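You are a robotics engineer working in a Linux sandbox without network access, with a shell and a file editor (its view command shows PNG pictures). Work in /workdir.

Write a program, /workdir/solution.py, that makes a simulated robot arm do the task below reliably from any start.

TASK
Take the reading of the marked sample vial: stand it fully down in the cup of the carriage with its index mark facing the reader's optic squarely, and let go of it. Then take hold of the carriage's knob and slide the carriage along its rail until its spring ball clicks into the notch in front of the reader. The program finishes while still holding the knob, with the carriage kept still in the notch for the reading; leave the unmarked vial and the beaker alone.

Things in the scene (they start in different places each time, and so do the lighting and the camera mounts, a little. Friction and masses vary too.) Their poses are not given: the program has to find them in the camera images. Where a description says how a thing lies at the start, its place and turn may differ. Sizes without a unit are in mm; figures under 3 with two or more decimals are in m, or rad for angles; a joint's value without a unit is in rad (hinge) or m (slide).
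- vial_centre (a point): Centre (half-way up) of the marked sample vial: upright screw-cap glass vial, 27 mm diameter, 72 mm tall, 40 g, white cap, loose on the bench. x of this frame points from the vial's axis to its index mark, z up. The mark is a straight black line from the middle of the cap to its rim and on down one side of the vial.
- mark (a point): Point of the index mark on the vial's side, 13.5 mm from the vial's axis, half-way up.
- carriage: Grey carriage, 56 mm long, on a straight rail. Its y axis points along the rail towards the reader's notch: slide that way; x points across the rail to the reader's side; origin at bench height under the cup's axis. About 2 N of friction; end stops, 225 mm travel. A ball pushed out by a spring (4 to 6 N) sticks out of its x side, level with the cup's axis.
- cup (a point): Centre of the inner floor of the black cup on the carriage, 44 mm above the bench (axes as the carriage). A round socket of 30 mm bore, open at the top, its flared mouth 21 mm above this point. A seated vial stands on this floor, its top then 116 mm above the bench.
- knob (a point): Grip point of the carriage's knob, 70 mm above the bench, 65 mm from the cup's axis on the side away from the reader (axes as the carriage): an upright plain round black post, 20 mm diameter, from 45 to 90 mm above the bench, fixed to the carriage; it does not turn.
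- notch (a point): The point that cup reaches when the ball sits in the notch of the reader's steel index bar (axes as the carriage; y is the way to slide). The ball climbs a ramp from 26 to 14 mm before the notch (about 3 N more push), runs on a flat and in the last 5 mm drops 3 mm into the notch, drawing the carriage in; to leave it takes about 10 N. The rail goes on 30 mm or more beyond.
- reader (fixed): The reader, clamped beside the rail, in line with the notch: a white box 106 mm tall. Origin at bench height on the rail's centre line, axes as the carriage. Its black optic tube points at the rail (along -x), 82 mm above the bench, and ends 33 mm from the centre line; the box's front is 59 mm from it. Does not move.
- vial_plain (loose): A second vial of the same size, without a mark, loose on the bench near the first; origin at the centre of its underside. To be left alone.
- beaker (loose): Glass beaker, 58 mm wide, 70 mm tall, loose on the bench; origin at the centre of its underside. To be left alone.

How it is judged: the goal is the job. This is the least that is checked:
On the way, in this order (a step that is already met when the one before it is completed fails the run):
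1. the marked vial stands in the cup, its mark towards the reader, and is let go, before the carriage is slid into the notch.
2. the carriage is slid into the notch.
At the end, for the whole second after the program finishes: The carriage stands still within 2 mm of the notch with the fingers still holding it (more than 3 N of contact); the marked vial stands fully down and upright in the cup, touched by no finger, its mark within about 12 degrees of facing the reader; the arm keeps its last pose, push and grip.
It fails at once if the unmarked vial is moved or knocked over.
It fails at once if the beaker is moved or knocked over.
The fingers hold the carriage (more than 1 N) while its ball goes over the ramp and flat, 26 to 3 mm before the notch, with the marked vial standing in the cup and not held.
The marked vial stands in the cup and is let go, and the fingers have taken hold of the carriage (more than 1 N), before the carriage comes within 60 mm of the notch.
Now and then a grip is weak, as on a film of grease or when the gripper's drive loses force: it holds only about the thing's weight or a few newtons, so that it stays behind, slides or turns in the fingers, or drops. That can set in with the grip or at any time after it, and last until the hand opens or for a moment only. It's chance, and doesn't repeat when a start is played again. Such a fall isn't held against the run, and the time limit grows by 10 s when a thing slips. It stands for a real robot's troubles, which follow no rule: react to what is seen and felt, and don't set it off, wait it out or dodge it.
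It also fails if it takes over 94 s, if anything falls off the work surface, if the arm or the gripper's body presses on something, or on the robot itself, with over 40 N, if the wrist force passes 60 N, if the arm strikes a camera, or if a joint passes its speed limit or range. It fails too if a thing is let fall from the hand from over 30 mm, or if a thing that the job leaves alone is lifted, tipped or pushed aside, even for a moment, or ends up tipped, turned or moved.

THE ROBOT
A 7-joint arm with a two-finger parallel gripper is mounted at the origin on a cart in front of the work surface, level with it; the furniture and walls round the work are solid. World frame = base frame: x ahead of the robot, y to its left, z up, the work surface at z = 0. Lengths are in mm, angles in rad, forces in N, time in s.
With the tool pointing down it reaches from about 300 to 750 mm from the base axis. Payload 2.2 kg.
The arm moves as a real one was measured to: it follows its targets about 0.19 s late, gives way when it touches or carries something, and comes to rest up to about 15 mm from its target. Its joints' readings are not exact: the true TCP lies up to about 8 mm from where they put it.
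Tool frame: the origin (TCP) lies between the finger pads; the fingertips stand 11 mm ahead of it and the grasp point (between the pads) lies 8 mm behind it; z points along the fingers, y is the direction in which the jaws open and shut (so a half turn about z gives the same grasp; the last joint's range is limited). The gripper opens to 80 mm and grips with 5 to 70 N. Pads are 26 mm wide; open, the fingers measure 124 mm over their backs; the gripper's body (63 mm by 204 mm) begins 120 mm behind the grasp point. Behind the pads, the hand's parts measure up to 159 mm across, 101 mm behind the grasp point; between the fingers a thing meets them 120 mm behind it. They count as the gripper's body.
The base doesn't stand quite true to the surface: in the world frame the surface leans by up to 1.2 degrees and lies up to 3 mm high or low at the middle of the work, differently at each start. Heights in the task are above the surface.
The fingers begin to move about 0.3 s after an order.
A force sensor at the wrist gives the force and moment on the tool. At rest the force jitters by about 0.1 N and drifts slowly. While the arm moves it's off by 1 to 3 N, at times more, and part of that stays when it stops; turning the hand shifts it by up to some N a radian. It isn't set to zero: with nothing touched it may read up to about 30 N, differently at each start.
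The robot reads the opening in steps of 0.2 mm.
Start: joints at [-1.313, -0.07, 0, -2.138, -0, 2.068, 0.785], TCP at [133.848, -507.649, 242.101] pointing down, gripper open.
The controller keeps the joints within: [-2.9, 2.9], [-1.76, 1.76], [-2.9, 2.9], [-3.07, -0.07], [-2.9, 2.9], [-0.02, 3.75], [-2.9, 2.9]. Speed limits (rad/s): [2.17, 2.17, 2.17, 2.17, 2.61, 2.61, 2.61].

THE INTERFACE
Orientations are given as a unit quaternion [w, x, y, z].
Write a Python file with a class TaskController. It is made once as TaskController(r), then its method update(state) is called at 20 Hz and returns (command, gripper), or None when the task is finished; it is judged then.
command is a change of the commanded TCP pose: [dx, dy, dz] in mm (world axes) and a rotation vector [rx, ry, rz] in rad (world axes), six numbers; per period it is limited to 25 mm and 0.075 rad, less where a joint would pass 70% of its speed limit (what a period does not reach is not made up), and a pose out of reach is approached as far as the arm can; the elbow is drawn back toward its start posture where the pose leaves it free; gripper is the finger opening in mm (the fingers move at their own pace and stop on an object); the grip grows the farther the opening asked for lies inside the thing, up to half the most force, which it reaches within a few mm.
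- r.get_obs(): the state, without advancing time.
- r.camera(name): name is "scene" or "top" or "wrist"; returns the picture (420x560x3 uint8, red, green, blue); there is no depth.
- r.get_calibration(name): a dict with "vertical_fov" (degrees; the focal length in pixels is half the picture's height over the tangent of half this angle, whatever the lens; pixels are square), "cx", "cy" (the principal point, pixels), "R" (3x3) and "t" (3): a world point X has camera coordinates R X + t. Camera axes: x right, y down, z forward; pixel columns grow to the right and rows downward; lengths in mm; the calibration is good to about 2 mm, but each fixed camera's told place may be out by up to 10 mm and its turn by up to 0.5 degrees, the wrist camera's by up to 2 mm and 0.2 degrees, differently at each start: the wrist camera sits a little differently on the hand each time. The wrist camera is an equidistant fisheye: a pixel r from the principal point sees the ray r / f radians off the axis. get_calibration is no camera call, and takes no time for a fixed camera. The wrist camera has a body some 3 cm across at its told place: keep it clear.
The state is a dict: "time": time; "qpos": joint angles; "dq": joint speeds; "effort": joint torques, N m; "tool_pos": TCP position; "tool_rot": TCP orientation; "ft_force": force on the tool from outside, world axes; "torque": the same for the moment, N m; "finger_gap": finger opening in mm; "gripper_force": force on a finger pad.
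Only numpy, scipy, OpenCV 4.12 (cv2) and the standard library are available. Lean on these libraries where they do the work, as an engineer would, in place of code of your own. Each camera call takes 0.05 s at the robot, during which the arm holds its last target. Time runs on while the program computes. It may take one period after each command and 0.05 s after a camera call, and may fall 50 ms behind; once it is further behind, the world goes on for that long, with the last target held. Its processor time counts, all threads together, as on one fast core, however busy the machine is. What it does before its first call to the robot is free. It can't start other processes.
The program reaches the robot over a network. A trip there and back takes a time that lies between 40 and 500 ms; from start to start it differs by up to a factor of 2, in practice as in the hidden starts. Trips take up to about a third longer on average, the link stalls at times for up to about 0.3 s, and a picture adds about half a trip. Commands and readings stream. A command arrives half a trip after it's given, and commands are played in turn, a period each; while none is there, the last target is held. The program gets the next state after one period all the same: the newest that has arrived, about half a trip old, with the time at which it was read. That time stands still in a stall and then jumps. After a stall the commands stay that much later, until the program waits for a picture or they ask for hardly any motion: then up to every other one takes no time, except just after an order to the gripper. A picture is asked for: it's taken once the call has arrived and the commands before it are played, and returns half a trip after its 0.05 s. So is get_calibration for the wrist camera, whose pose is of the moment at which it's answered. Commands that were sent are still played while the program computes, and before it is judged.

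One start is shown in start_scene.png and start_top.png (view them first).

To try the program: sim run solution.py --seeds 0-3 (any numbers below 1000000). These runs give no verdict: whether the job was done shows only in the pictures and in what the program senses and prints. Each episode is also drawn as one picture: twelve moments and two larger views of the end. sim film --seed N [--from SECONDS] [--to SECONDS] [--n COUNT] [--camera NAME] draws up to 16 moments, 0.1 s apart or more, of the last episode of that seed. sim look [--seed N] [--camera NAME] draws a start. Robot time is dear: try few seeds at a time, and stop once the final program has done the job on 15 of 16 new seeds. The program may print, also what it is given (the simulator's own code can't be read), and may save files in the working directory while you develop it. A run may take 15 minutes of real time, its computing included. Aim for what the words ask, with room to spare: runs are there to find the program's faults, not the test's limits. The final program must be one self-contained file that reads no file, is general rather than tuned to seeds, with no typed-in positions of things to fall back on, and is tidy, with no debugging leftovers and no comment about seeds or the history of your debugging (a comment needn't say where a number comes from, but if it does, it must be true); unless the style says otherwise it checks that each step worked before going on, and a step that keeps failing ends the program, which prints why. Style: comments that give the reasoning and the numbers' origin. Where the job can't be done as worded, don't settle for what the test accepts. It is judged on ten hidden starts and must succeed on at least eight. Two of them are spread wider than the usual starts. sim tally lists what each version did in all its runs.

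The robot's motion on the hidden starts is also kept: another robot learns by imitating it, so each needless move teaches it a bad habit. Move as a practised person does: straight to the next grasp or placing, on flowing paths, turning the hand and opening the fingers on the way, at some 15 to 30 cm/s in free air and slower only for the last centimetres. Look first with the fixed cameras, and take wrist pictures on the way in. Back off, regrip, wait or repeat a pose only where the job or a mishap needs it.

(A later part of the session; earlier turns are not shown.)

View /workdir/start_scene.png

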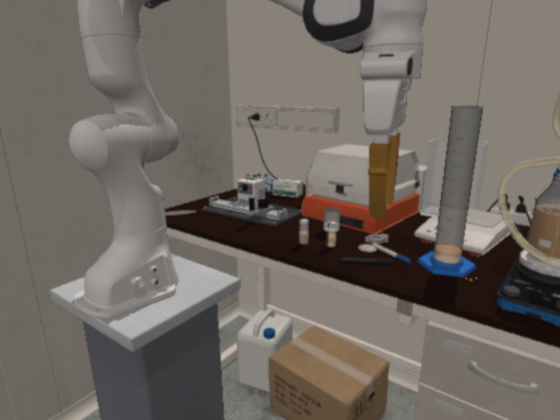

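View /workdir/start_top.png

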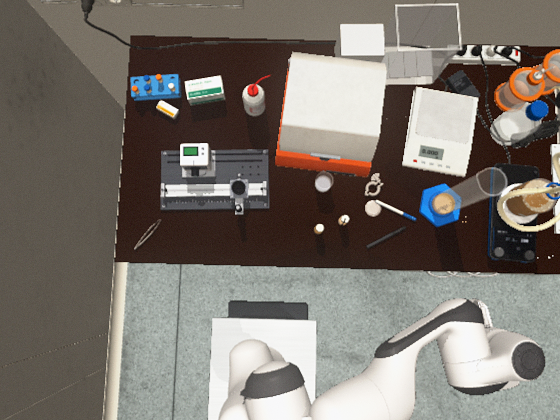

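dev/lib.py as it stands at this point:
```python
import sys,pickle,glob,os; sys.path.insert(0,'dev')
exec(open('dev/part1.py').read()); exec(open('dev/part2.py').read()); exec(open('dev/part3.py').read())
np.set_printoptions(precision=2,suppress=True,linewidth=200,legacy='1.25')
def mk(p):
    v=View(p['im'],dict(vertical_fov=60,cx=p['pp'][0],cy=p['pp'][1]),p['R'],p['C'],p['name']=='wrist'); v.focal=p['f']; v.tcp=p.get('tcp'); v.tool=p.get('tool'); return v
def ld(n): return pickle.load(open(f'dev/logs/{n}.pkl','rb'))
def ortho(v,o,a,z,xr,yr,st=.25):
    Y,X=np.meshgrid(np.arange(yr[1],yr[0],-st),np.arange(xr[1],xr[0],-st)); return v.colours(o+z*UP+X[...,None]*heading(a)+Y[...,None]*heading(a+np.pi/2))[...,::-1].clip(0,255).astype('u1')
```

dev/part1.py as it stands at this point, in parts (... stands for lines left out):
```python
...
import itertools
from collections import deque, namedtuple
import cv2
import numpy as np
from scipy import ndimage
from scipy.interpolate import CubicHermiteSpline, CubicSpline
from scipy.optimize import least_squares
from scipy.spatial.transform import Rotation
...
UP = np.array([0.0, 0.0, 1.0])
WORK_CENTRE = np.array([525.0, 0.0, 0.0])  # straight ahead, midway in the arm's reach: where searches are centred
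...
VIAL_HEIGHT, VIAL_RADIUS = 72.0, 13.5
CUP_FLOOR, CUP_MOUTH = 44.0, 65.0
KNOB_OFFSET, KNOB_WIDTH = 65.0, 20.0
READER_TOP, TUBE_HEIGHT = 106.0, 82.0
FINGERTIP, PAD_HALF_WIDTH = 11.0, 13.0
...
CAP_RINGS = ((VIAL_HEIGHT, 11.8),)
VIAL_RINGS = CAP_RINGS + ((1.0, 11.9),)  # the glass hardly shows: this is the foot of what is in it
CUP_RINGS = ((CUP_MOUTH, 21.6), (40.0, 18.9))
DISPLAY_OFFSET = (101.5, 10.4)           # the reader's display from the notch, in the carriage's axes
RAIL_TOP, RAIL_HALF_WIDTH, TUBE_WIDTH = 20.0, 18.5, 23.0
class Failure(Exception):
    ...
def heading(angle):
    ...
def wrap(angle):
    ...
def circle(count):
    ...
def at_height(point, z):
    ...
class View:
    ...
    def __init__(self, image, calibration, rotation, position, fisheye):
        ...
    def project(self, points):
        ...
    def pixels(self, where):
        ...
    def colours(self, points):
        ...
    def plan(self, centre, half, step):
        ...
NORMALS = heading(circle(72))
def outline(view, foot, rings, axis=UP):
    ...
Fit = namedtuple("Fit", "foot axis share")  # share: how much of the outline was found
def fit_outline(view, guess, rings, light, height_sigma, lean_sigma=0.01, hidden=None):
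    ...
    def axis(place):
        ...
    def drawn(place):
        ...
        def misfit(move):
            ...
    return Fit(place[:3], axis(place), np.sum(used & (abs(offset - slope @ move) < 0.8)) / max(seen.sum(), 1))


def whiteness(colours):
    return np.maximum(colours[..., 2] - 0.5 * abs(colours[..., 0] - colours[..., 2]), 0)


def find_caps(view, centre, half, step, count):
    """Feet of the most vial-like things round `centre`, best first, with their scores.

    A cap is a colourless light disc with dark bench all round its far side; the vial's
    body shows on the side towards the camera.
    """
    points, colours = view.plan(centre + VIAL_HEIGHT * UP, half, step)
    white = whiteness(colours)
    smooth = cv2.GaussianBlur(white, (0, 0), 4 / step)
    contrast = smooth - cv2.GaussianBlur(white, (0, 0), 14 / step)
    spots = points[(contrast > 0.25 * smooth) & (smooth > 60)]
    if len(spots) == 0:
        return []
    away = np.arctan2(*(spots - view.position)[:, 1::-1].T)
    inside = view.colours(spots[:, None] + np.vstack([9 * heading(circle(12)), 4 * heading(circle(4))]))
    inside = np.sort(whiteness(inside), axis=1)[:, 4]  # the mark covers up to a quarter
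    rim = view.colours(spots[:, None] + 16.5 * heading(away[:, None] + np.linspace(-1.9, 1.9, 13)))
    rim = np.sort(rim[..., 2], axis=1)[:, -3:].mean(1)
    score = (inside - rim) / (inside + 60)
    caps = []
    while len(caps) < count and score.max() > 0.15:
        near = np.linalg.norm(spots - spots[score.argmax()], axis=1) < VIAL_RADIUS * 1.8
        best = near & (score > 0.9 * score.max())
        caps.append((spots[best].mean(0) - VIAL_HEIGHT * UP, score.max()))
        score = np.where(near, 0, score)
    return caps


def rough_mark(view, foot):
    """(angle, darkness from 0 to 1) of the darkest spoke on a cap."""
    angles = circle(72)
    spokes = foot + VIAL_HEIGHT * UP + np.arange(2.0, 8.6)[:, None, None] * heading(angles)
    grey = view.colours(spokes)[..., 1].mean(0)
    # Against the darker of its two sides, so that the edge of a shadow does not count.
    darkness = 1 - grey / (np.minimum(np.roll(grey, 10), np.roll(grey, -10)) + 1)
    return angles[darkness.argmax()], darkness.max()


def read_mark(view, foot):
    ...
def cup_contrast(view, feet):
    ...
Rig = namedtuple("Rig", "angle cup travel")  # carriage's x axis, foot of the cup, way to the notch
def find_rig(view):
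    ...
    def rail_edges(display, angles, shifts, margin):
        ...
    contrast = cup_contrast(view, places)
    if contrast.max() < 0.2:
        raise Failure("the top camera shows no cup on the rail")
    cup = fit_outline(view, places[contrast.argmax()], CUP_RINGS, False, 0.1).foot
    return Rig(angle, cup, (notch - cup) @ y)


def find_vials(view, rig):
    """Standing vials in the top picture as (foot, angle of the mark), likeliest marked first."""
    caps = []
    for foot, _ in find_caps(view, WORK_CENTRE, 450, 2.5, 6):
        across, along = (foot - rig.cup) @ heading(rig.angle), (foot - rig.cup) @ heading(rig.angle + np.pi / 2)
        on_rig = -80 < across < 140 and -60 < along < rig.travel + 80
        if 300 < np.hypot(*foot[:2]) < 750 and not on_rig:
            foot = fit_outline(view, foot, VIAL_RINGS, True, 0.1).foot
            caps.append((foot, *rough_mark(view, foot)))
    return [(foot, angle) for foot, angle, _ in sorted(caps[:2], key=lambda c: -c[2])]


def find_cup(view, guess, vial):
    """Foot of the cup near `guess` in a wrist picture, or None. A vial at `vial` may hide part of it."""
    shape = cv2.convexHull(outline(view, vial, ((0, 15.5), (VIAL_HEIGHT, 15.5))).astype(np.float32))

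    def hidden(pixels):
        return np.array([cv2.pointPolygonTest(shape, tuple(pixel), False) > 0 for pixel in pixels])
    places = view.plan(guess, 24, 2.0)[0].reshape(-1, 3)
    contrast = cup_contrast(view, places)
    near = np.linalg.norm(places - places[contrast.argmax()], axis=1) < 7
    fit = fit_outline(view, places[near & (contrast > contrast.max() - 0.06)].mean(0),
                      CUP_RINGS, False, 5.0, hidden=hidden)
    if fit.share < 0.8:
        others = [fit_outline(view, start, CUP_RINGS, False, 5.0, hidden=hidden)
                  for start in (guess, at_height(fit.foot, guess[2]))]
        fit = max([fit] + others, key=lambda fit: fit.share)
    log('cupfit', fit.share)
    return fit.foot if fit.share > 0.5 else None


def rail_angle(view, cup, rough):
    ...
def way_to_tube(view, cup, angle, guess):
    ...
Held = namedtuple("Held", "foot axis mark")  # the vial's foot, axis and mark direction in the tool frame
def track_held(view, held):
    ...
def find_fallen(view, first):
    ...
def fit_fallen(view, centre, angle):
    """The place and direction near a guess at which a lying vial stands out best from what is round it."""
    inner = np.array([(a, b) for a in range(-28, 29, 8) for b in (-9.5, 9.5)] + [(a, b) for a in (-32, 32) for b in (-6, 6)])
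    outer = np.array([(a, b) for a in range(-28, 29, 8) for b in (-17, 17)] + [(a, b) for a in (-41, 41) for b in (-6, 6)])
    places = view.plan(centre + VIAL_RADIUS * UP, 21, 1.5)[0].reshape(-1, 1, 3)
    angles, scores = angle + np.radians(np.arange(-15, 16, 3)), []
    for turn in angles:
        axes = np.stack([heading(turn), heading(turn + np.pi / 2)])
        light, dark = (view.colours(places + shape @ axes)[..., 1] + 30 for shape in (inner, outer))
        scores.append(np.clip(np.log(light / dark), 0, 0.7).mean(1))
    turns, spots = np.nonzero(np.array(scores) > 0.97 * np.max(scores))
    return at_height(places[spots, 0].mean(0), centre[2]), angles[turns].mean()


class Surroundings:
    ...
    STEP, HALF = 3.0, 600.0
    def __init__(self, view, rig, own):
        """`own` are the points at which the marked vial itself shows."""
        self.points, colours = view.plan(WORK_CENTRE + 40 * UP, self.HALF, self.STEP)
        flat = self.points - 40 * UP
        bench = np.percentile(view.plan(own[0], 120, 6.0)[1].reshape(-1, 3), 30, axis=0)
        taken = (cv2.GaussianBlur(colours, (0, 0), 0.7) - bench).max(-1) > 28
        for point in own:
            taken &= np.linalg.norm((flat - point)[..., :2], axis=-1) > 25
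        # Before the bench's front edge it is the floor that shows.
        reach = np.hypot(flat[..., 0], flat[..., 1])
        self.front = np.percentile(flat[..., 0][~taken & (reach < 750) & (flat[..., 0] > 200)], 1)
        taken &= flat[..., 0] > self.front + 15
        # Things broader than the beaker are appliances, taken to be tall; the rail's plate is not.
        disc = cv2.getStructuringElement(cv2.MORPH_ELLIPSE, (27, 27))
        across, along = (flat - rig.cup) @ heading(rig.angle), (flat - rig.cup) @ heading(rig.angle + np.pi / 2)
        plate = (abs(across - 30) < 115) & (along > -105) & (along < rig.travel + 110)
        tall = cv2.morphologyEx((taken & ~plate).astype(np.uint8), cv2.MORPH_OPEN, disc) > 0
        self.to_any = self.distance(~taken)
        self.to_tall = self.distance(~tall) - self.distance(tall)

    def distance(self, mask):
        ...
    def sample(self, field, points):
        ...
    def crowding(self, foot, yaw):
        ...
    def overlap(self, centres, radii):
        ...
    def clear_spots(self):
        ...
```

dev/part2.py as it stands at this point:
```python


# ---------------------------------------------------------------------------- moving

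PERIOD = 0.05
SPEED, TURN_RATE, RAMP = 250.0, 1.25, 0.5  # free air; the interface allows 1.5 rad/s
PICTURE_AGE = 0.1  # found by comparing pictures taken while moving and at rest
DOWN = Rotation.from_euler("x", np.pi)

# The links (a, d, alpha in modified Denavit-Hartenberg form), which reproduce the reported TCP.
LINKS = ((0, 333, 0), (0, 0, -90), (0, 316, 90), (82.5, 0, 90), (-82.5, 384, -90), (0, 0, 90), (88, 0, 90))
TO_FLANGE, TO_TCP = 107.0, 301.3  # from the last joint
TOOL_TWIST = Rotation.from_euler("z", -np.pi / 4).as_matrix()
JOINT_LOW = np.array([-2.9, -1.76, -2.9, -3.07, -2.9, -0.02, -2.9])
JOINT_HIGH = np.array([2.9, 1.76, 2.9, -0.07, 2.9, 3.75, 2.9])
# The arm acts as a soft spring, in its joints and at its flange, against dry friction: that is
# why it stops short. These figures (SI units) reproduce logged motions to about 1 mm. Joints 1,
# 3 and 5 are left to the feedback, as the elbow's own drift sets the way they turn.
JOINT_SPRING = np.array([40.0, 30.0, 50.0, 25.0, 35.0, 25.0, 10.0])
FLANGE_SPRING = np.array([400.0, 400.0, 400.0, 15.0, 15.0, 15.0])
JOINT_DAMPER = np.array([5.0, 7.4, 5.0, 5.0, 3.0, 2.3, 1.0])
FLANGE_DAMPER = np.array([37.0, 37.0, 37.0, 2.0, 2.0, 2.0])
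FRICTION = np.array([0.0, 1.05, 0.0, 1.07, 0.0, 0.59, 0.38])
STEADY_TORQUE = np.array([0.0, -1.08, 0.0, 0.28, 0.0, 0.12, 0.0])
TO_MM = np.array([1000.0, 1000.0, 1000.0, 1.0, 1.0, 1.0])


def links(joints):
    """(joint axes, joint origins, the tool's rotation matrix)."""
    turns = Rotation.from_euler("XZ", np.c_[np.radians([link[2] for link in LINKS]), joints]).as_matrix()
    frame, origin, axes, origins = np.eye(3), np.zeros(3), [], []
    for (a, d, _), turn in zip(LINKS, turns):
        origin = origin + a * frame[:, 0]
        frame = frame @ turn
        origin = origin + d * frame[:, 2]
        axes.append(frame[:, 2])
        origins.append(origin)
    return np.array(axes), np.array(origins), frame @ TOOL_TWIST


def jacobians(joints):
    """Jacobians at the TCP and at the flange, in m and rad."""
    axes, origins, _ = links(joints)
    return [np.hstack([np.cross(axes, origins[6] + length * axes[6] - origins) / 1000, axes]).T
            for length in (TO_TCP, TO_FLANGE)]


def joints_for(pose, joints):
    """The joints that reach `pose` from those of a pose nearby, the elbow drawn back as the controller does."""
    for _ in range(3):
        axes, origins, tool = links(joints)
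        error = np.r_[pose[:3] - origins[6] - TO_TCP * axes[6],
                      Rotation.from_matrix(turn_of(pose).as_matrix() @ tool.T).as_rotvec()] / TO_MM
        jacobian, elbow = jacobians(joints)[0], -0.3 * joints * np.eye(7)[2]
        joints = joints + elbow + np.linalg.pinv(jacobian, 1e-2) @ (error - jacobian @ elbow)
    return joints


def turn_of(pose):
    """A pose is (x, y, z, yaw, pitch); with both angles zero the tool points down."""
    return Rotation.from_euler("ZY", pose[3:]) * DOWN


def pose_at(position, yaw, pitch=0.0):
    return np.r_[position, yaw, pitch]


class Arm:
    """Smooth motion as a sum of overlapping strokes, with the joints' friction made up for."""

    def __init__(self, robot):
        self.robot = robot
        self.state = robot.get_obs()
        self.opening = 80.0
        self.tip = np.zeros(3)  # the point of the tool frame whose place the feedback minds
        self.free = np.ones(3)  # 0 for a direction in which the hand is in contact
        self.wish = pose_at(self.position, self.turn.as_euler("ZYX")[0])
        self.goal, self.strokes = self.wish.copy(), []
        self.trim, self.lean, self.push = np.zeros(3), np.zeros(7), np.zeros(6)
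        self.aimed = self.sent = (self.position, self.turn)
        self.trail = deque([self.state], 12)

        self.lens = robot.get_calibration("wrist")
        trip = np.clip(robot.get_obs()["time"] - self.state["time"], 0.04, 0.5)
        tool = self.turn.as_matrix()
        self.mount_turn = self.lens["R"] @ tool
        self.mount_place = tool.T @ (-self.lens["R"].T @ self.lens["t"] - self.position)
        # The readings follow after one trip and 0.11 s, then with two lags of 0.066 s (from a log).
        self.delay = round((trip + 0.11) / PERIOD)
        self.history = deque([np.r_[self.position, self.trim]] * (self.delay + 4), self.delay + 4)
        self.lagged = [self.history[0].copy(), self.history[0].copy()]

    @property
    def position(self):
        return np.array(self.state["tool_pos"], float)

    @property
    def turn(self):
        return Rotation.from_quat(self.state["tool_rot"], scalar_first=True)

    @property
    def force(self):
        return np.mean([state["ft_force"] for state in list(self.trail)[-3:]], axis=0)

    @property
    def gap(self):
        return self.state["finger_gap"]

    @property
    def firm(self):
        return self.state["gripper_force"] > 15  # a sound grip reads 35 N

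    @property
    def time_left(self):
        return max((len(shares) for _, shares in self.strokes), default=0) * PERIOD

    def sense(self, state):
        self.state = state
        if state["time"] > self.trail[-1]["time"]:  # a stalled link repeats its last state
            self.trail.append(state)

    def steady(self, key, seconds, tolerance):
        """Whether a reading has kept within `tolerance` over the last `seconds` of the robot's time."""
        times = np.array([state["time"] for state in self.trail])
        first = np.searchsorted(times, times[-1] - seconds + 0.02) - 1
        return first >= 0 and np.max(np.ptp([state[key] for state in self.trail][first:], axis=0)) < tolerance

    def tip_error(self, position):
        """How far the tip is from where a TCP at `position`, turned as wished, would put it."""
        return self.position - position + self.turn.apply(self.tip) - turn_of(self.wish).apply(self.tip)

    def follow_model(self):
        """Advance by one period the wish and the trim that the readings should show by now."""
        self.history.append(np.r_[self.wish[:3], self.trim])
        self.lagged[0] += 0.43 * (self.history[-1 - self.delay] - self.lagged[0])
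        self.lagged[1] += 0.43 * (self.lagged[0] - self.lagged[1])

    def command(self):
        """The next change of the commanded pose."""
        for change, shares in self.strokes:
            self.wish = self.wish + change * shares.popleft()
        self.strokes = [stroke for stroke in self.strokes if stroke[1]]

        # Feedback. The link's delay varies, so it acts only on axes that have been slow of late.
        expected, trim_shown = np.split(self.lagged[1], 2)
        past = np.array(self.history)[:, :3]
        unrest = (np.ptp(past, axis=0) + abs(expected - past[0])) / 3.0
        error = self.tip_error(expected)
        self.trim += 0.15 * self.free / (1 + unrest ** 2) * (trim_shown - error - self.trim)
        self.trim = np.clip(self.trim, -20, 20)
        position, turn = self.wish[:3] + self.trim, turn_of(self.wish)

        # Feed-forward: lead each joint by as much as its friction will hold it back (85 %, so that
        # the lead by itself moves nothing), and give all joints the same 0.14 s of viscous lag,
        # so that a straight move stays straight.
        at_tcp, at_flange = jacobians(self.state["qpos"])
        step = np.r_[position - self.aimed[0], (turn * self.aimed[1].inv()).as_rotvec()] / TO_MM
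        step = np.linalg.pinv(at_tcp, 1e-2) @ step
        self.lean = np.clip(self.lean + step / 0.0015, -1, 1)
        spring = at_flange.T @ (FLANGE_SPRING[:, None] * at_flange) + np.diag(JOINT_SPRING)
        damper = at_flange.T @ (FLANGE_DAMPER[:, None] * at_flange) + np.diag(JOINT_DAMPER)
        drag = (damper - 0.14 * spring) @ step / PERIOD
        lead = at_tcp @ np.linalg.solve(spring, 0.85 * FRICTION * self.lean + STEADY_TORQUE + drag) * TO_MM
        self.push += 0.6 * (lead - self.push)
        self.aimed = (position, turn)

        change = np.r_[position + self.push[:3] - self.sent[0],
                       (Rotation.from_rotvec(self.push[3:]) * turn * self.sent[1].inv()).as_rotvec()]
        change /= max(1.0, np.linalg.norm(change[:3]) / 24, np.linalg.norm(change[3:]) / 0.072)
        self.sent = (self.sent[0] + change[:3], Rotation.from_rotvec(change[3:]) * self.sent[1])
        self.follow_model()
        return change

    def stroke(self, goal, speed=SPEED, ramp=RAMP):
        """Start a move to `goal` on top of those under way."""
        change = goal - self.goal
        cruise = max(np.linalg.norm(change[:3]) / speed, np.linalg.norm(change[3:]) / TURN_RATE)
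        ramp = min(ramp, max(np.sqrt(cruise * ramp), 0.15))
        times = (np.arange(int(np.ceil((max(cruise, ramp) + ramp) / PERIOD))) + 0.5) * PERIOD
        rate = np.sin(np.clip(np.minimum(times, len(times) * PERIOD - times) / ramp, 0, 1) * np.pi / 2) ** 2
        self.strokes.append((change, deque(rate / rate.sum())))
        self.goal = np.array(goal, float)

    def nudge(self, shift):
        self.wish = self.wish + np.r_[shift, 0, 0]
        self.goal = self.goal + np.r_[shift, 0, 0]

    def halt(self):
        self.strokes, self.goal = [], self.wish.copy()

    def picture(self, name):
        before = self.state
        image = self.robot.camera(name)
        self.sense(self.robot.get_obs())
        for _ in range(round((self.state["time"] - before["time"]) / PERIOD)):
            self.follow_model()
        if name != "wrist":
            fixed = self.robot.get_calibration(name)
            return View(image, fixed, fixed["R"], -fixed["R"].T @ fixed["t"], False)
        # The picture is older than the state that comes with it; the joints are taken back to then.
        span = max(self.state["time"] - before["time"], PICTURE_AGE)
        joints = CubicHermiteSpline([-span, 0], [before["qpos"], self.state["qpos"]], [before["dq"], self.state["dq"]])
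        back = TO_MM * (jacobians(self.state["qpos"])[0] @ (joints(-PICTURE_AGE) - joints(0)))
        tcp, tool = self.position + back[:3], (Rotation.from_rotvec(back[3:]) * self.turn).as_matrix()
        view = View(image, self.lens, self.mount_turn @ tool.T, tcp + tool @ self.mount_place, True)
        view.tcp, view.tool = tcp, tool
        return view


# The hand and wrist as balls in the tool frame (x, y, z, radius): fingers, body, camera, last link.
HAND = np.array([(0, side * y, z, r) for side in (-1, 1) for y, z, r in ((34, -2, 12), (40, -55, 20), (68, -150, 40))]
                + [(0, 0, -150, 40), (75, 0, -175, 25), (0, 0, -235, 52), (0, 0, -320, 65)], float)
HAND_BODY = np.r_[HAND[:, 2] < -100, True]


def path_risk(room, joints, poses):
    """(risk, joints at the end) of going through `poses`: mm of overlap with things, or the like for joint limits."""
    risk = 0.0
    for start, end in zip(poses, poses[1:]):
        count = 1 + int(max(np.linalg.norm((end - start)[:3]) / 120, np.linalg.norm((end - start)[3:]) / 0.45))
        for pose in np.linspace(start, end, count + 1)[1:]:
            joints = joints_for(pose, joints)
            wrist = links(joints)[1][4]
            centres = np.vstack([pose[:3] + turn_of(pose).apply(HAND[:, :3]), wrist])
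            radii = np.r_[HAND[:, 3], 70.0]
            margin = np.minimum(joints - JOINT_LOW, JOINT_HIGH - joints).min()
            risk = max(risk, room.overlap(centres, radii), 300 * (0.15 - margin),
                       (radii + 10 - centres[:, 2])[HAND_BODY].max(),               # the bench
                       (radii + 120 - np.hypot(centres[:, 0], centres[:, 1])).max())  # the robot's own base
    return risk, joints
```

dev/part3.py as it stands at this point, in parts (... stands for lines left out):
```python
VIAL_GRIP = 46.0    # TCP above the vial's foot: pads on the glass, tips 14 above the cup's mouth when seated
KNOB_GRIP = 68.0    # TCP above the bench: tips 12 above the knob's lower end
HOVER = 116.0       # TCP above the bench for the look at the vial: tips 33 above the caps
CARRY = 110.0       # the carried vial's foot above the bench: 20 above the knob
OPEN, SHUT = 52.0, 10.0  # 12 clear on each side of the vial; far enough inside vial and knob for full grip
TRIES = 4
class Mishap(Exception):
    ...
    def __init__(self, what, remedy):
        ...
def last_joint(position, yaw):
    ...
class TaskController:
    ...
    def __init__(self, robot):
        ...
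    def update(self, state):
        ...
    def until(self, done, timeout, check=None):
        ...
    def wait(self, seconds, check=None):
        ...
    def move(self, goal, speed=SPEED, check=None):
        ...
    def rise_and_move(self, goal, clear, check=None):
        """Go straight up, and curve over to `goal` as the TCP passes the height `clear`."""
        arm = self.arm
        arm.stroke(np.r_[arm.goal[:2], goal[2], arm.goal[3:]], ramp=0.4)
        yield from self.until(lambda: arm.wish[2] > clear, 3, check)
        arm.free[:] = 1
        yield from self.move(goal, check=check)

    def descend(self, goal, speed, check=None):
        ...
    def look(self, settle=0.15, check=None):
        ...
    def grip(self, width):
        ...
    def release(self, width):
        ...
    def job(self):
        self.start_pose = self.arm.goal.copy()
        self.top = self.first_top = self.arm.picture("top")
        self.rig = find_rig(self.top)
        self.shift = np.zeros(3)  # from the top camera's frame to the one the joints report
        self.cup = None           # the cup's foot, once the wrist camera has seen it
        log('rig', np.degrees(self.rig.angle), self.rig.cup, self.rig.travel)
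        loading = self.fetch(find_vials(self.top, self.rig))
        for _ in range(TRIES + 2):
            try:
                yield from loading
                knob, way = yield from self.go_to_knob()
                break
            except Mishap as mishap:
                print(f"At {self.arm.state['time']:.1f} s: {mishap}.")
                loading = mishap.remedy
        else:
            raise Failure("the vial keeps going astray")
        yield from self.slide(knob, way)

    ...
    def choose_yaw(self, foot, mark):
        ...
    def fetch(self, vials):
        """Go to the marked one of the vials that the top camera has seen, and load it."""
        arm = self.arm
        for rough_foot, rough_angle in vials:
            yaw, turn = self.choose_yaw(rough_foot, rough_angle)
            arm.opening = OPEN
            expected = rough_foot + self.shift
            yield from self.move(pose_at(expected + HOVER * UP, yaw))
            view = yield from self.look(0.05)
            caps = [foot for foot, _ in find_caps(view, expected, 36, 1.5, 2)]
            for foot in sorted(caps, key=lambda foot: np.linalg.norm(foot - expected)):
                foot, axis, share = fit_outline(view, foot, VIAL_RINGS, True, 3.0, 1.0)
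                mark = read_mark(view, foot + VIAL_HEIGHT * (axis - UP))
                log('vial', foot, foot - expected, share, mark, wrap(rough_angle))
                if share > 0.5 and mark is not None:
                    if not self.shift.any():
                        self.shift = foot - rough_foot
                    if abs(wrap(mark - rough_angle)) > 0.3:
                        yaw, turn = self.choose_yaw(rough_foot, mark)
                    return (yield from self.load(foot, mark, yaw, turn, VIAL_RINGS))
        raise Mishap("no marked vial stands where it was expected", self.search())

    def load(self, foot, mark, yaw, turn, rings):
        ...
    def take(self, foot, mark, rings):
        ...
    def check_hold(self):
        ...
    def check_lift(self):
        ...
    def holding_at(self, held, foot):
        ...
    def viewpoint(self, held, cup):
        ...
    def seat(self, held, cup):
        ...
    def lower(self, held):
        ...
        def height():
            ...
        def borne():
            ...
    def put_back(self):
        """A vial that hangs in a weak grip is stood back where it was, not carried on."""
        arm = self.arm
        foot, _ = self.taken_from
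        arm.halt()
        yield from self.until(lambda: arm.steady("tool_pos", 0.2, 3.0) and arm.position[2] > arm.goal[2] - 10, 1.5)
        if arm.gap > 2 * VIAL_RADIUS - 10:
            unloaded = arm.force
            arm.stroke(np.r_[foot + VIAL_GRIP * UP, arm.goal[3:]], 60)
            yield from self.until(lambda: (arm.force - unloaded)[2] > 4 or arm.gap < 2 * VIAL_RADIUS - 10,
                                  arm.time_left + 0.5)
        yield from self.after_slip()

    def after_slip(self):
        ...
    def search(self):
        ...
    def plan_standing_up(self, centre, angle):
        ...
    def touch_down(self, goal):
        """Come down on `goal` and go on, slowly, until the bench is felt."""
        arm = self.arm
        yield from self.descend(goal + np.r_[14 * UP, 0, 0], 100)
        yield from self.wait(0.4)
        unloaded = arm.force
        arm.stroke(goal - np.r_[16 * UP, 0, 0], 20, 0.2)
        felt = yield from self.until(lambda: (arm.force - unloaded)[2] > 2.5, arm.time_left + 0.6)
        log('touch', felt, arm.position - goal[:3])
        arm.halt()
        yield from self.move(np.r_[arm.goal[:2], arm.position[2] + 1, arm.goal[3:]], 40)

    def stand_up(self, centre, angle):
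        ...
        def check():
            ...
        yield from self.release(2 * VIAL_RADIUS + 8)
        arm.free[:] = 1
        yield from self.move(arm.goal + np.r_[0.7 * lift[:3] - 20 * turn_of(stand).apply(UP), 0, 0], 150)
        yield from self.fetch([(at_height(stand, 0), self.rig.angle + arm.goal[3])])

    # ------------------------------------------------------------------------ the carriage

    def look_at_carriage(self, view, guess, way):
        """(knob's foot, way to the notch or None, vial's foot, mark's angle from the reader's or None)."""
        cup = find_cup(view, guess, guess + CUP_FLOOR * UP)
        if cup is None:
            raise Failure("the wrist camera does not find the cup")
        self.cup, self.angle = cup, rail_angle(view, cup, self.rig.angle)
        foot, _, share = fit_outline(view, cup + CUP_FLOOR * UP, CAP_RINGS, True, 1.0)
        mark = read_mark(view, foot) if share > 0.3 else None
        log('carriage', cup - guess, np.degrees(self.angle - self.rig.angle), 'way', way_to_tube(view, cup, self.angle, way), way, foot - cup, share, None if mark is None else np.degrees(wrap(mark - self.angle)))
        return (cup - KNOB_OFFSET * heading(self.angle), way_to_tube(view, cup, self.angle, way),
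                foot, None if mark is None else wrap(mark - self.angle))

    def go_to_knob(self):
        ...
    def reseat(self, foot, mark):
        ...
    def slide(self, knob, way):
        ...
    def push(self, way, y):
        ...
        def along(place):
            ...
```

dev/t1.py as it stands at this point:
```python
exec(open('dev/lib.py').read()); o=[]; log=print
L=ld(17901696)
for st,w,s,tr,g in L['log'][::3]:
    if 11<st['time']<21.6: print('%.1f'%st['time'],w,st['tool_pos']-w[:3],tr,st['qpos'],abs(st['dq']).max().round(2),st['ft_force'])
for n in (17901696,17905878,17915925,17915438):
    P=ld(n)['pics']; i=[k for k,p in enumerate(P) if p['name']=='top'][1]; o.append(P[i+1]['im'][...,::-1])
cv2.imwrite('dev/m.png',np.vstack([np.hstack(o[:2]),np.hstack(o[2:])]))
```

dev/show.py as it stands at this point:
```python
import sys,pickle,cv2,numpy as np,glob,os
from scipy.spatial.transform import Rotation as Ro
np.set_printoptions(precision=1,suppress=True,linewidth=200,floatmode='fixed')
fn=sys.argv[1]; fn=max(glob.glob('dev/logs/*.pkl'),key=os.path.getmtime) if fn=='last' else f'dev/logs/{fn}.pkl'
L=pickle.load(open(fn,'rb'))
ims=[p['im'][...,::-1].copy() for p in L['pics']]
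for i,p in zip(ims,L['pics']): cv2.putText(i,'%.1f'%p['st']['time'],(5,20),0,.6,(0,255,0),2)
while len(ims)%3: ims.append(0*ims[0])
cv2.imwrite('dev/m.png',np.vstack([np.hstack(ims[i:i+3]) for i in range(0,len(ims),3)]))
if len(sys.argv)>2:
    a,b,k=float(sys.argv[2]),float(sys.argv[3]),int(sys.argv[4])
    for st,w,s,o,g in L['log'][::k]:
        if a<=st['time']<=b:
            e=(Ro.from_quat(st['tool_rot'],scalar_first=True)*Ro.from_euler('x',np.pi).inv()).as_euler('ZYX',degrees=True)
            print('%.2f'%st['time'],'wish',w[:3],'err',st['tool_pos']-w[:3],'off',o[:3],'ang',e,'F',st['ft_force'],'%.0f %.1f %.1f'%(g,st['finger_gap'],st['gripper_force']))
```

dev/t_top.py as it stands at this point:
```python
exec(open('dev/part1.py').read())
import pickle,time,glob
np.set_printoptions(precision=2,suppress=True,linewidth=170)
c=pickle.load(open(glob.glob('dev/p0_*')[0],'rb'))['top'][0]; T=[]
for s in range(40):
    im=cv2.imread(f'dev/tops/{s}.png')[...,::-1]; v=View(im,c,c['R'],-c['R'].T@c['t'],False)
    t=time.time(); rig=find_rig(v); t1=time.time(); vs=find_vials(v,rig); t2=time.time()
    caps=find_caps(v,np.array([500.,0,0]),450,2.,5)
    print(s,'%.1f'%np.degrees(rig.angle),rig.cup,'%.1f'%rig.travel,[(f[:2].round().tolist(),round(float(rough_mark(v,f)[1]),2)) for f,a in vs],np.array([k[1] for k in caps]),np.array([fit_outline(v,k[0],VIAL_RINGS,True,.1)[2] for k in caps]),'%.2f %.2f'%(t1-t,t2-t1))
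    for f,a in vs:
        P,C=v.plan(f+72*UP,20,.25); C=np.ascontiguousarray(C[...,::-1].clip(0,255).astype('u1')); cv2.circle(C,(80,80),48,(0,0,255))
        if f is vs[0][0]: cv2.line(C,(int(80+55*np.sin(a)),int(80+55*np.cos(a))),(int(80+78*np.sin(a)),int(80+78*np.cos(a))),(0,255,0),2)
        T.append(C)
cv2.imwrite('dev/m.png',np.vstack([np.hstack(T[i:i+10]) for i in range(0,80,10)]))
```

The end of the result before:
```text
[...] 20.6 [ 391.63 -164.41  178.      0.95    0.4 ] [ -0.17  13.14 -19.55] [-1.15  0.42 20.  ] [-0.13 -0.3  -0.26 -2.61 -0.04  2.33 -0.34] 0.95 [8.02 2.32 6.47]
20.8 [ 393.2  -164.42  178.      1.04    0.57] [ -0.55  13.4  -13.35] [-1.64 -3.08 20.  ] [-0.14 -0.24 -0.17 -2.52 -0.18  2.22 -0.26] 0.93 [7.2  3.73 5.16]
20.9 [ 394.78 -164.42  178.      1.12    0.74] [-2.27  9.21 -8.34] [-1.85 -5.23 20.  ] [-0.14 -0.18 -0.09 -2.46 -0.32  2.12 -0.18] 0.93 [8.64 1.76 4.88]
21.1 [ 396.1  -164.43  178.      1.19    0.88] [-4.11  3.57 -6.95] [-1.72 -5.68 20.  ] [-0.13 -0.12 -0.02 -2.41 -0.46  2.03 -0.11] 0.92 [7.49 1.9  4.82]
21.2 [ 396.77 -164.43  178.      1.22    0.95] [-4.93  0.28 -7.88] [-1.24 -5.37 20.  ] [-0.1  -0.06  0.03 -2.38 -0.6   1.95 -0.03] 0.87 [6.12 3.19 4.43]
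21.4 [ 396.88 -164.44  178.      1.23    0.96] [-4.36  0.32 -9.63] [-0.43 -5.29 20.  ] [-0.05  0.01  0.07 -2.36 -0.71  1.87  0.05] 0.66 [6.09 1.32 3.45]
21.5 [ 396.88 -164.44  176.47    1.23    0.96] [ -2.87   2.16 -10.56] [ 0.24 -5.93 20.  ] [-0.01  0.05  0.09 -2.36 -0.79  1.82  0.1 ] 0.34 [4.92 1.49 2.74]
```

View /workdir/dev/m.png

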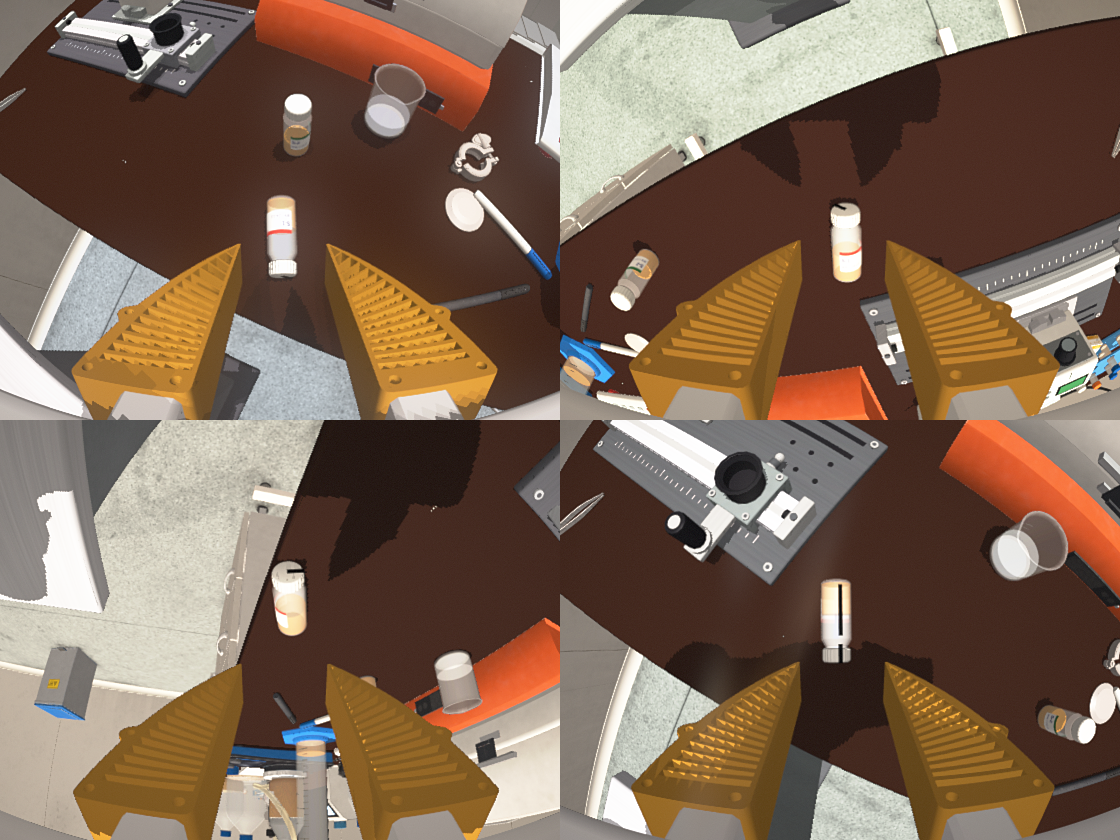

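```bash
cd /workdir; python3 - <<'E'
s=open('dev/part1.py').read()
a=s.index('def find_caps'); b=s.index('def rough_mark')
s=s[:a]+'''def peaks(places, scores, count):
    """The best few places that are a vial's width apart, best first, as (place, score)."""
    found = []
    while len(found) < count and scores.max() > 0.15:
        near = np.linalg.norm(places - places[scores.argmax()], axis=1) < 1.8 * VIAL_RADIUS
        found.append((places[near & (scores > 0.9 * scores.max())].mean(0), scores.max()))
        scores = np.where(near, 0, scores)
    return found


def find_caps(view):
    """(foot, score) of the most vial-like things in the top picture.

    A cap is a colourless light disc with dark bench all round its far side; the vial's
    body shows on the side towards the camera.
    """
    step = 2.5
    points, colours = view.plan(WORK_CENTRE + VIAL_HEIGHT * UP, 450, step)
    white = whiteness(colours)
    smooth, surround = (cv2.GaussianBlur(white, (0, 0), blur / step) for blur in (4, 14))
    spots = points[(surround < 0.75 * smooth) & (smooth > 60)]
    away = np.arctan2(spots[:, 1] - view.position[1], spots[:, 0] - view.position[0])
    inside = view.colours(spots[:, None] + np.vstack([9 * heading(circle(12)), 4 * heading(circle(4))]))
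    inside = np.sort(whiteness(inside), axis=1)[:, 4]  # the mark covers up to a quarter
    rim = view.colours(spots[:, None] + 16.5 * heading(away[:, None] + np.linspace(-1.9, 1.9, 13)))
    rim = np.sort(rim[..., 2], axis=1)[:, -3:].mean(1)
    return peaks(spots - VIAL_HEIGHT * UP, (inside - rim) / (inside + 60), 8)


def find_standing(view, guess):
    """Feet of up to two vials near `guess` in a wrist picture, by the contrast along their outlines."""
    away = np.arctan2(guess[1] - view.position[1], guess[0] - view.position[0])
    arc = np.linspace(-1.5, 1.5, 11)
    outward = heading(away + np.r_[arc, np.pi + arc, np.repeat([np.pi / 2, -np.pi / 2], 4)])
    heights = np.r_[[VIAL_HEIGHT] * 11, [1.0] * 11, [15.0, 28.0, 41.0, 54.0] * 2]  # cap, foot, sides
    places = view.plan(guess, 39, 1.5)[0].reshape(-1, 3)
    inner, outer = (view.colours(places[:, None] + heights[:, None] * UP + radius * outward)[..., 2] + 30
                    for radius in (10.0, 14.5))
    return [foot for foot, _ in peaks(places, np.clip(np.log(inner / outer), -0.2, 0.7).mean(1), 2)]


'''+s[b:]
a=s.index('def find_vials'); b=s.index('def find_cup')
s=s[:a]+'''def find_vials(view, rig):
    """Standing vials in the top picture as (foot, angle of the mark), the likeliest marked one first."""
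    caps = []
    for foot, score in find_caps(view):
        across, along = (foot - rig.cup) @ heading(rig.angle), (foot - rig.cup) @ heading(rig.angle + np.pi / 2)
        on_rig = -80 < across < 140 and -60 < along < rig.travel + 80
        if 300 < np.hypot(*foot[:2]) < 750 and not on_rig and len(caps) < 4:
            foot = fit_outline(view, foot, VIAL_RINGS, True, 0.1).foot
            angle, darkness = rough_mark(view, foot)
            # In trial pictures caps scored about 0.7, clutter up to 0.5, and the mark's darkness was over 0.25.
            caps.append((score + min(darkness, 0.18), foot, angle))
    return [(foot, angle) for _, foot, angle in sorted(caps, key=lambda cap: -cap[0])[:3]]


'''+s[b:]
a=s.index('    inner = np.array([(a, b) for a in range(-28'); b=s.index('    places = view.plan(centre + VIAL_RADIUS')
s=s[:a]+'''    sight = centre - view.position
    end = VIAL_HEIGHT / 2 + 11 * abs(sight @ heading(angle) / sight[2])  # seen aslant, an end face adds length
    inner, outer = (np.array([(a, b) for a in range(-28, 29, 8) for b in (-side, side)]
                             + [(a, b) for a in (-tip, tip) for b in (-4, 0, 4)])
                    for side, tip in ((9.5, end - 4), (17.0, end + 5)))
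'''+s[b:]
s=s.replace("(abs(along - rig.travel + 80) < 200)","(along > -105) & (along < rig.travel + 110)")
open('dev/part1.py','w').write(s)

s=open('dev/part2.py').read()
s=s.replace('''        for change, shares in self.strokes:
            self.wish = self.wish + change * shares.popleft()
''','''        if not self.behind:
            for change, shares in self.strokes:
                self.wish = self.wish + change * shares.popleft()
''')
s=s.replace('''        step = np.linalg.pinv(at_tcp, 1e-2) @ step
''','''        inverse = np.linalg.pinv(at_tcp, 1e-2)
        step = inverse @ step
''')
s=s.replace('''        change /= max(1.0, np.linalg.norm(change[:3]) / 24, np.linalg.norm(change[3:]) / 0.072)
''','''        # What the robot cuts off a command is lost, so keep inside its limits and catch up later.
        excess = max(np.linalg.norm(change[:3]) / 24, np.linalg.norm(change[3:]) / 0.072,
                     np.max(abs(inverse @ (change / TO_MM)) / (0.62 * JOINT_SPEED * PERIOD)))
        change /= max(excess, 1.0)
        self.behind = excess > 2.2
''').replace("self.goal, self.strokes = self.wish.copy(), []","self.goal, self.strokes, self.behind = self.wish.copy(), [], False")
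s=s.replace("JOINT_HIGH =","JOINT_SPEED = np.array([2.17] * 4 + [2.61] * 3)\nJOINT_HIGH =",1).replace("300 * (0.15 - margin),","max(300 * (0.15 - margin), 50 * (0.4 - margin)),")
open('dev/part2.py','w').write(s)

s=open('dev/part3.py').read()
s=s.replace("arm.stroke(np.r_[arm.goal[:2], goal[2], arm.goal[3:]], ramp=0.4)","arm.stroke(np.r_[arm.goal[:2], max(goal[2], arm.goal[2]), arm.goal[3:]], ramp=0.4)")
s=s.replace('''            caps = [foot for foot, _ in find_caps(view, expected, 36, 1.5, 2)]
            for foot in sorted(caps, key=lambda foot: np.linalg.norm(foot - expected)):
''','''            for foot in find_standing(view, expected):
''')
s=s.replace('''                knob, way = yield from self.go_to_knob()
                break
''','''                knob = yield from self.go_to_knob()
                return (yield from self.slide(knob))
''').replace('''        else:
            raise Failure("the vial keeps going astray")
        yield from self.slide(knob, way)
''','''        raise Failure("the vial keeps going astray")
''').replace('''        log('rig',''','''        self.way = self.rig.travel  # from the carriage to the notch
        log('rig',''')
s=s.replace("(arm.force - unloaded)[2] > 4 or arm.gap","(arm.force - unloaded)[2] > 8 or arm.gap")
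s=s.replace("goal - np.r_[16 * UP, 0, 0], 20, 0.2","goal - np.r_[18 * UP, 0, 0], 18, 0.2")
a=s.index('    def look_at_carriage'); b=s.index('    def push')
s=s[:a]+'''    def look_at_carriage(self, view, guess):
        """Update the cup and the way to the notch; returns (knob's foot, vial's foot, mark's error or None)."""
        cup = find_cup(view, guess, guess + CUP_FLOOR * UP)
        if cup is None:
            print("The cup is hard to make out; going by where it was expected.")
            cup = guess
        self.cup, self.angle = cup, rail_angle(view, cup, self.rig.angle)
        way = way_to_tube(view, cup, self.angle, self.way)
        log('way', way, self.way)
        self.tube_seen = way is not None and abs(way - self.way) < 15
        self.way = way if self.tube_seen else self.way
        foot, _, share = fit_outline(view, cup + CUP_FLOOR * UP, CAP_RINGS, True, 1.0)
        mark = read_mark(view, foot) if share > 0.25 else None
        log('carriage', cup - guess, np.degrees(self.angle - self.rig.angle), foot - cup, share, None if mark is None else np.degrees(wrap(mark - self.angle)))
        return cup - KNOB_OFFSET * heading(self.angle), foot, None if mark is None else wrap(mark - self.angle)

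    def go_to_knob(self):
        """Arc over to the knob and check the vial from there; returns the knob's foot."""
        clear = CUP_FLOOR + VIAL_HEIGHT + FINGERTIP + 8
        hover = self.cup - KNOB_OFFSET * heading(self.rig.angle) + clear * UP
        yield from self.rise_and_move(pose_at(hover, self.rig.angle), hover[2] - 15)
        view = yield from self.look()
        knob, foot, mark = self.look_at_carriage(view, self.cup)
        if mark is None:
            raise Mishap("the vial is not in the cup", self.search())
        # The bore leaves a seated vial 1.5 of play, and the click may turn it by another 4 degrees.
        if np.hypot(*(foot - self.cup)[:2]) > 4.5 or abs(mark) > np.radians(6.5):
            raise Mishap("the vial does not stand right in the cup", self.reseat(foot, mark))
        return knob

    def reseat(self, foot, mark):
        yaw = self.rig.angle + mark / 2
        yield from self.move(pose_at(at_height(foot, self.arm.goal[2]), yaw))
        yield from self.load(foot, self.angle + mark, yaw, -mark, CAP_RINGS)

    def along_rail(self, place):
        """The hand's goal moved along the rail to the coordinate `place`."""
        y = heading(self.rig.angle + np.pi / 2)
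        return self.arm.goal + np.r_[(place - self.arm.goal[:3] @ y) * y, 0, 0]

    def slide(self, knob):
        """Take the knob with the jaws along the rail, so that a pad pushes it, and slide it into the notch."""
        arm = self.arm
        x, y = heading(self.rig.angle), heading(self.rig.angle + np.pi / 2)
        yield from self.descend(pose_at(knob + KNOB_GRIP * UP, arm.goal[3]), 130)
        for _ in range(TRIES + 2):
            if arm.opening != SHUT and not (yield from self.grip(KNOB_WIDTH)):
                raise Failure("the fingers closed beside the knob")
            start = arm.position @ y
            u = arm.force
            if arm.firm:
                yield from self.push(y)
            log('load', (arm.force - u) @ x, (arm.force - u) @ y, (arm.force - u)[2], arm.gap, arm.state['gripper_force'])
            view = arm.picture("wrist")
            lag = max(arm.gap - KNOB_WIDTH, 0) / 2  # jaws that were forced open leave the knob behind the TCP
            self.way -= view.tcp @ y - lag - start
            knob, _, mark = self.look_at_carriage(view, at_height(view.tcp, knob[2]) + KNOB_OFFSET * x - lag * y)
            if not arm.firm:
                print("The grip on the knob is weak; taking it afresh.")
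                yield from self.let_go_of_knob(knob @ y, lag)
            elif self.tube_seen and abs(self.way) < 1.4:
                if mark is None or abs(mark) > np.radians(10.5):
                    raise Mishap("the vial has turned in the cup", self.release(KNOB_WIDTH + 10))
                print(f"In the notch ({self.way:+.1f} mm), mark {np.degrees(mark):+.1f} degrees from the reader.")
                return
        raise Failure("the carriage is not seen to settle in the notch")

    def let_go_of_knob(self, place, lag):
        """Open the fingers with the hand centred on the knob, but never with the ball on the ramp or the flat."""
        if 3 < self.way < 30:
            back = 38 - self.way
            yield from self.move(self.along_rail(place - back - lag - 4), 80)
            yield from self.wait(0.5)
            place, self.way = place - back, self.way + back
        self.arm.stroke(self.along_rail(place), 80)
        yield from self.release(KNOB_WIDTH + 10)
        yield from self.until(lambda: self.arm.time_left == 0, 2)

    def push(self, y):
        """Slide the carriage to the notch and wait until it stands; stops early if the grip gives way."""
        arm = self.arm
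        # The soft arm (about 0.5 N/mm) is aimed 7 past the notch: enough to carry the ball over the
        # flat and hold it against the notch's far side, at a third of the 10 N that would leave it.
        end = arm.position @ y + self.way + (7 if self.way > -1.4 else -7)
        if self.way > 40:
            arm.stroke(self.along_rail(end - 30), 170)
            yield from self.until(lambda: arm.time_left < 0.4 or not arm.firm, 5)
        if arm.firm:
            arm.stroke(self.along_rail(end), 35, 0.3)
            yield from self.until(lambda: arm.time_left == 0 or not arm.firm, 5)
        arm.halt()
        yield from self.wait(arm.delay * PERIOD + 0.15)
        yield from self.until(lambda: arm.steady("tool_pos", 0.2, 0.4), 2)
'''
open('dev/part3.py','w').write(s)
E
cat > dev/t1.py <<'E'
exec(open('dev/lib.py').read()); log=lambda *a:None
import time
for fn in sorted(glob.glob('dev/logs/*.pkl')):
    P=pickle.load(open(fn,'rb'))['pics']; top,v=mk(P[0]),mk(P[1]); rig=find_rig(top); vs=find_vials(top,rig); t=time.time(); F=find_standing(v,vs[0][0]); t=time.time()-t; o=[]
    for f in F:
        r=fit_outline(v,f,VIAL_RINGS,True,3.,1.); m=read_mark(v,r.foot+72*(r.axis-UP)); o+=[(r.foot-f).round(1),round(r.share,2),m and round(wrap(m-vs[0][1]),2)]
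    print(fn[-12:],len(vs),*o,'%.2f'%t)
c=pickle.load(open(glob.glob('dev/p0_*')[0],'rb'))['top'][0]; o=[]
for s in range(40):
    v=View(cv2.imread(f'dev/tops/{s}.png')[...,::-1],c,c['R'],-c['R'].T@c['t'],False); rig=find_rig(v); vs=find_vials(v,rig); o.append([round(float(rough_mark(v,f)[1]),2) for f,a in vs])
print(o)
for n,c,a in ((17901696,[384.27+3.88,-171.54+6.56,4],-2.70),(17905878,[420.07+9.87,46.46-10.63,1.2],2.789),(17915925,[334.65-4.48,-67.98-18.48,1.9],1.868),(17915438,[442.52-7.1,12.06-15.4,3.35],-2.645)):
    P=ld(n)['pics']; i=[k for k,p in enumerate(P) if p['name']=='top'][1]; r=fit_fallen(mk(P[i+1]),np.array(c),a); print(r[0]-c,r[1]-a)
E
python3 dev/t1.py
```

```text
16228515.pkl 3 [-0.1 -0.1  1.7] 0.92 0.02 [-1.7  1.   0.9] 0.28 None 0.03
16698327.pkl 3 [-1.  -0.3  3.6] 0.94 -0.12 0.03
16928387.pkl 3 [ 0.2 -0.9  0.3] 0.93 -0.0 0.03
16937623.pkl 3 [0.1 0.  1.2] 0.97 0.17 [-6.4  8.  -1.6] 0.51 None 0.03
16938986.pkl 3 [-1.6  0.6 -1.2] 0.94 0.1 0.02
16940058.pkl 3 [-1.4 -0.7  0.4] 0.96 0.12 [-0.2  2.3  0.3] 0.32 None 0.02
16989913.pkl 3 [-1.7 -1.   3.9] 0.96 0.15 [-3.1 -0.6  0.2] 0.29 None 0.02
16993822.pkl 3 [0.4 0.1 1.6] 0.89 0.1 0.02
17426458.pkl 3 [-1.7 -0.7 -0.7] 0.9 0.16 0.03
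17434322.pkl 3 [-0.5 -0.8  3.8] 0.96 0.07 [-4.8 -5.4  0. ] 0.36 None 0.02
17437633.pkl 3 [-0.1 -1.   2. ] 0.94 0.02 [ 1.4 -2.2  0.6] 0.25 None 0.02
17443100.pkl 3 [-1.  -1.   2.4] 0.89 -0.05 [4.3 0.4 0.3] 0.28 None 0.02
17471974.pkl 3 [ 1.  -1.8  4.6] 0.94 0.21 [-0.4  3.7  0.1] 0.19 None 0.02
17479265.pkl 3 [-1.2 -1.   2.9] 0.92 -0.0 0.02
17484539.pkl 3 [ 0.1 -0.3  1. ] 0.96 0.14 [0.1 1.4 0.6] 0.28 None 0.02
17495115.pkl 3 [-0.1  0.   2.2] 0.92 0.01 [-2.3  3.6 -0.9] 0.22 None 0.02
17647925.pkl 3 [-0.6 -1.7  4. ] 0.89 0.21 [-0.2  0.2 -0.7] 0.21 None 0.02
17650085.pkl 3 [-0.7  0.6  1.3] 0.93 -0.01 0.02
17653730.pkl 3 [ 1.  -1.   1.8] 0.85 -0.09 [ 0.4 -0.4 -0.4] 0.15 None 0.02
17665058.pkl 3 [0.4 0.4 3.3] 0.83 -0.03 [ 2.4  1.6 -0.5] 0.25 None 0.02
17901696.pkl 3 [-0.6 -1.7  4. ] 0.88 0.21 [ 0.5 -0.3 -0.6] 0.24 None 0.03
17905878.pkl 3 [-0.4  0.2  1.1] 0.93 -0.01 0.02
17915438.pkl 3 [0.4 0.3 3.4] 0.85 -0.03 [3.3 2.9 0.1] 0.29 None 0.02
17915925.pkl 3 [ 1.  -0.9  1.7] 0.83 -0.09 [ 2.7 -0.8 -0.7] 0.19 None 0.02
[[0.4, 0.01, 0.27], [0.34, 0.01, 0.48], [0.46, 0.01, 0.54], [0.31, 0.01, 0.37], [0.46, 0.01, 0.48], [0.42, 0.01, 0.5], [0.46, 0.01, 0.45], [0.39, 0.01, 0.56], [0.34, 0.01, 0.28], [0.44, 0.01, 0.25], [0.41, 0.01, 0.42], [0.45, 0.01, 0.19], [0.43, 0.01, 0.48], [0.43, 0.01, 0.39], [0.43, 0.01, 0.19], [0.31, 0.01, 0.46], [0.35, 0.01, 0.3], [0.35, 0.01, 0.25], [0.31, 0.01, 0.4], [0.37, 0.01, 0.59], [0.42, 0.01, 0.19], [0.44, 0.01, 0.18], [0.5, 0.01, 0.44], [0.25, 0.01, 0.42], [0.38, 0.01, 0.52], [0.3, 0.01, 0.42], [0.36, 0.01, 0.48], [0.39, 0.01, 0.43], [0.43, 0.01, 0.48], [0.62, 0.01, 0.24], [0.42, 0.01, 0.08], [0.37, 0.01, 0.5], [0.33, 0.01, 0.43], [0.34, 0.01, 0.14], [0.41, 0.01, 0.5], [0.3, 0.01, 0.5], [0.44, 0.01, 0.14], [0.46, 0.01, 0.3], [0.3, 0.01, 0.25], [0.41, 0.01, 0.51]]
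[1.26 3.87 0.  ] 0.02755783029464709
[6.41 0.73 0.  ] 0.007075659129707201
[ 5.86 -2.73  0.  ] 0.0713998330361314
[-1.59  3.38  0.  ] 0.009817477042468159
```

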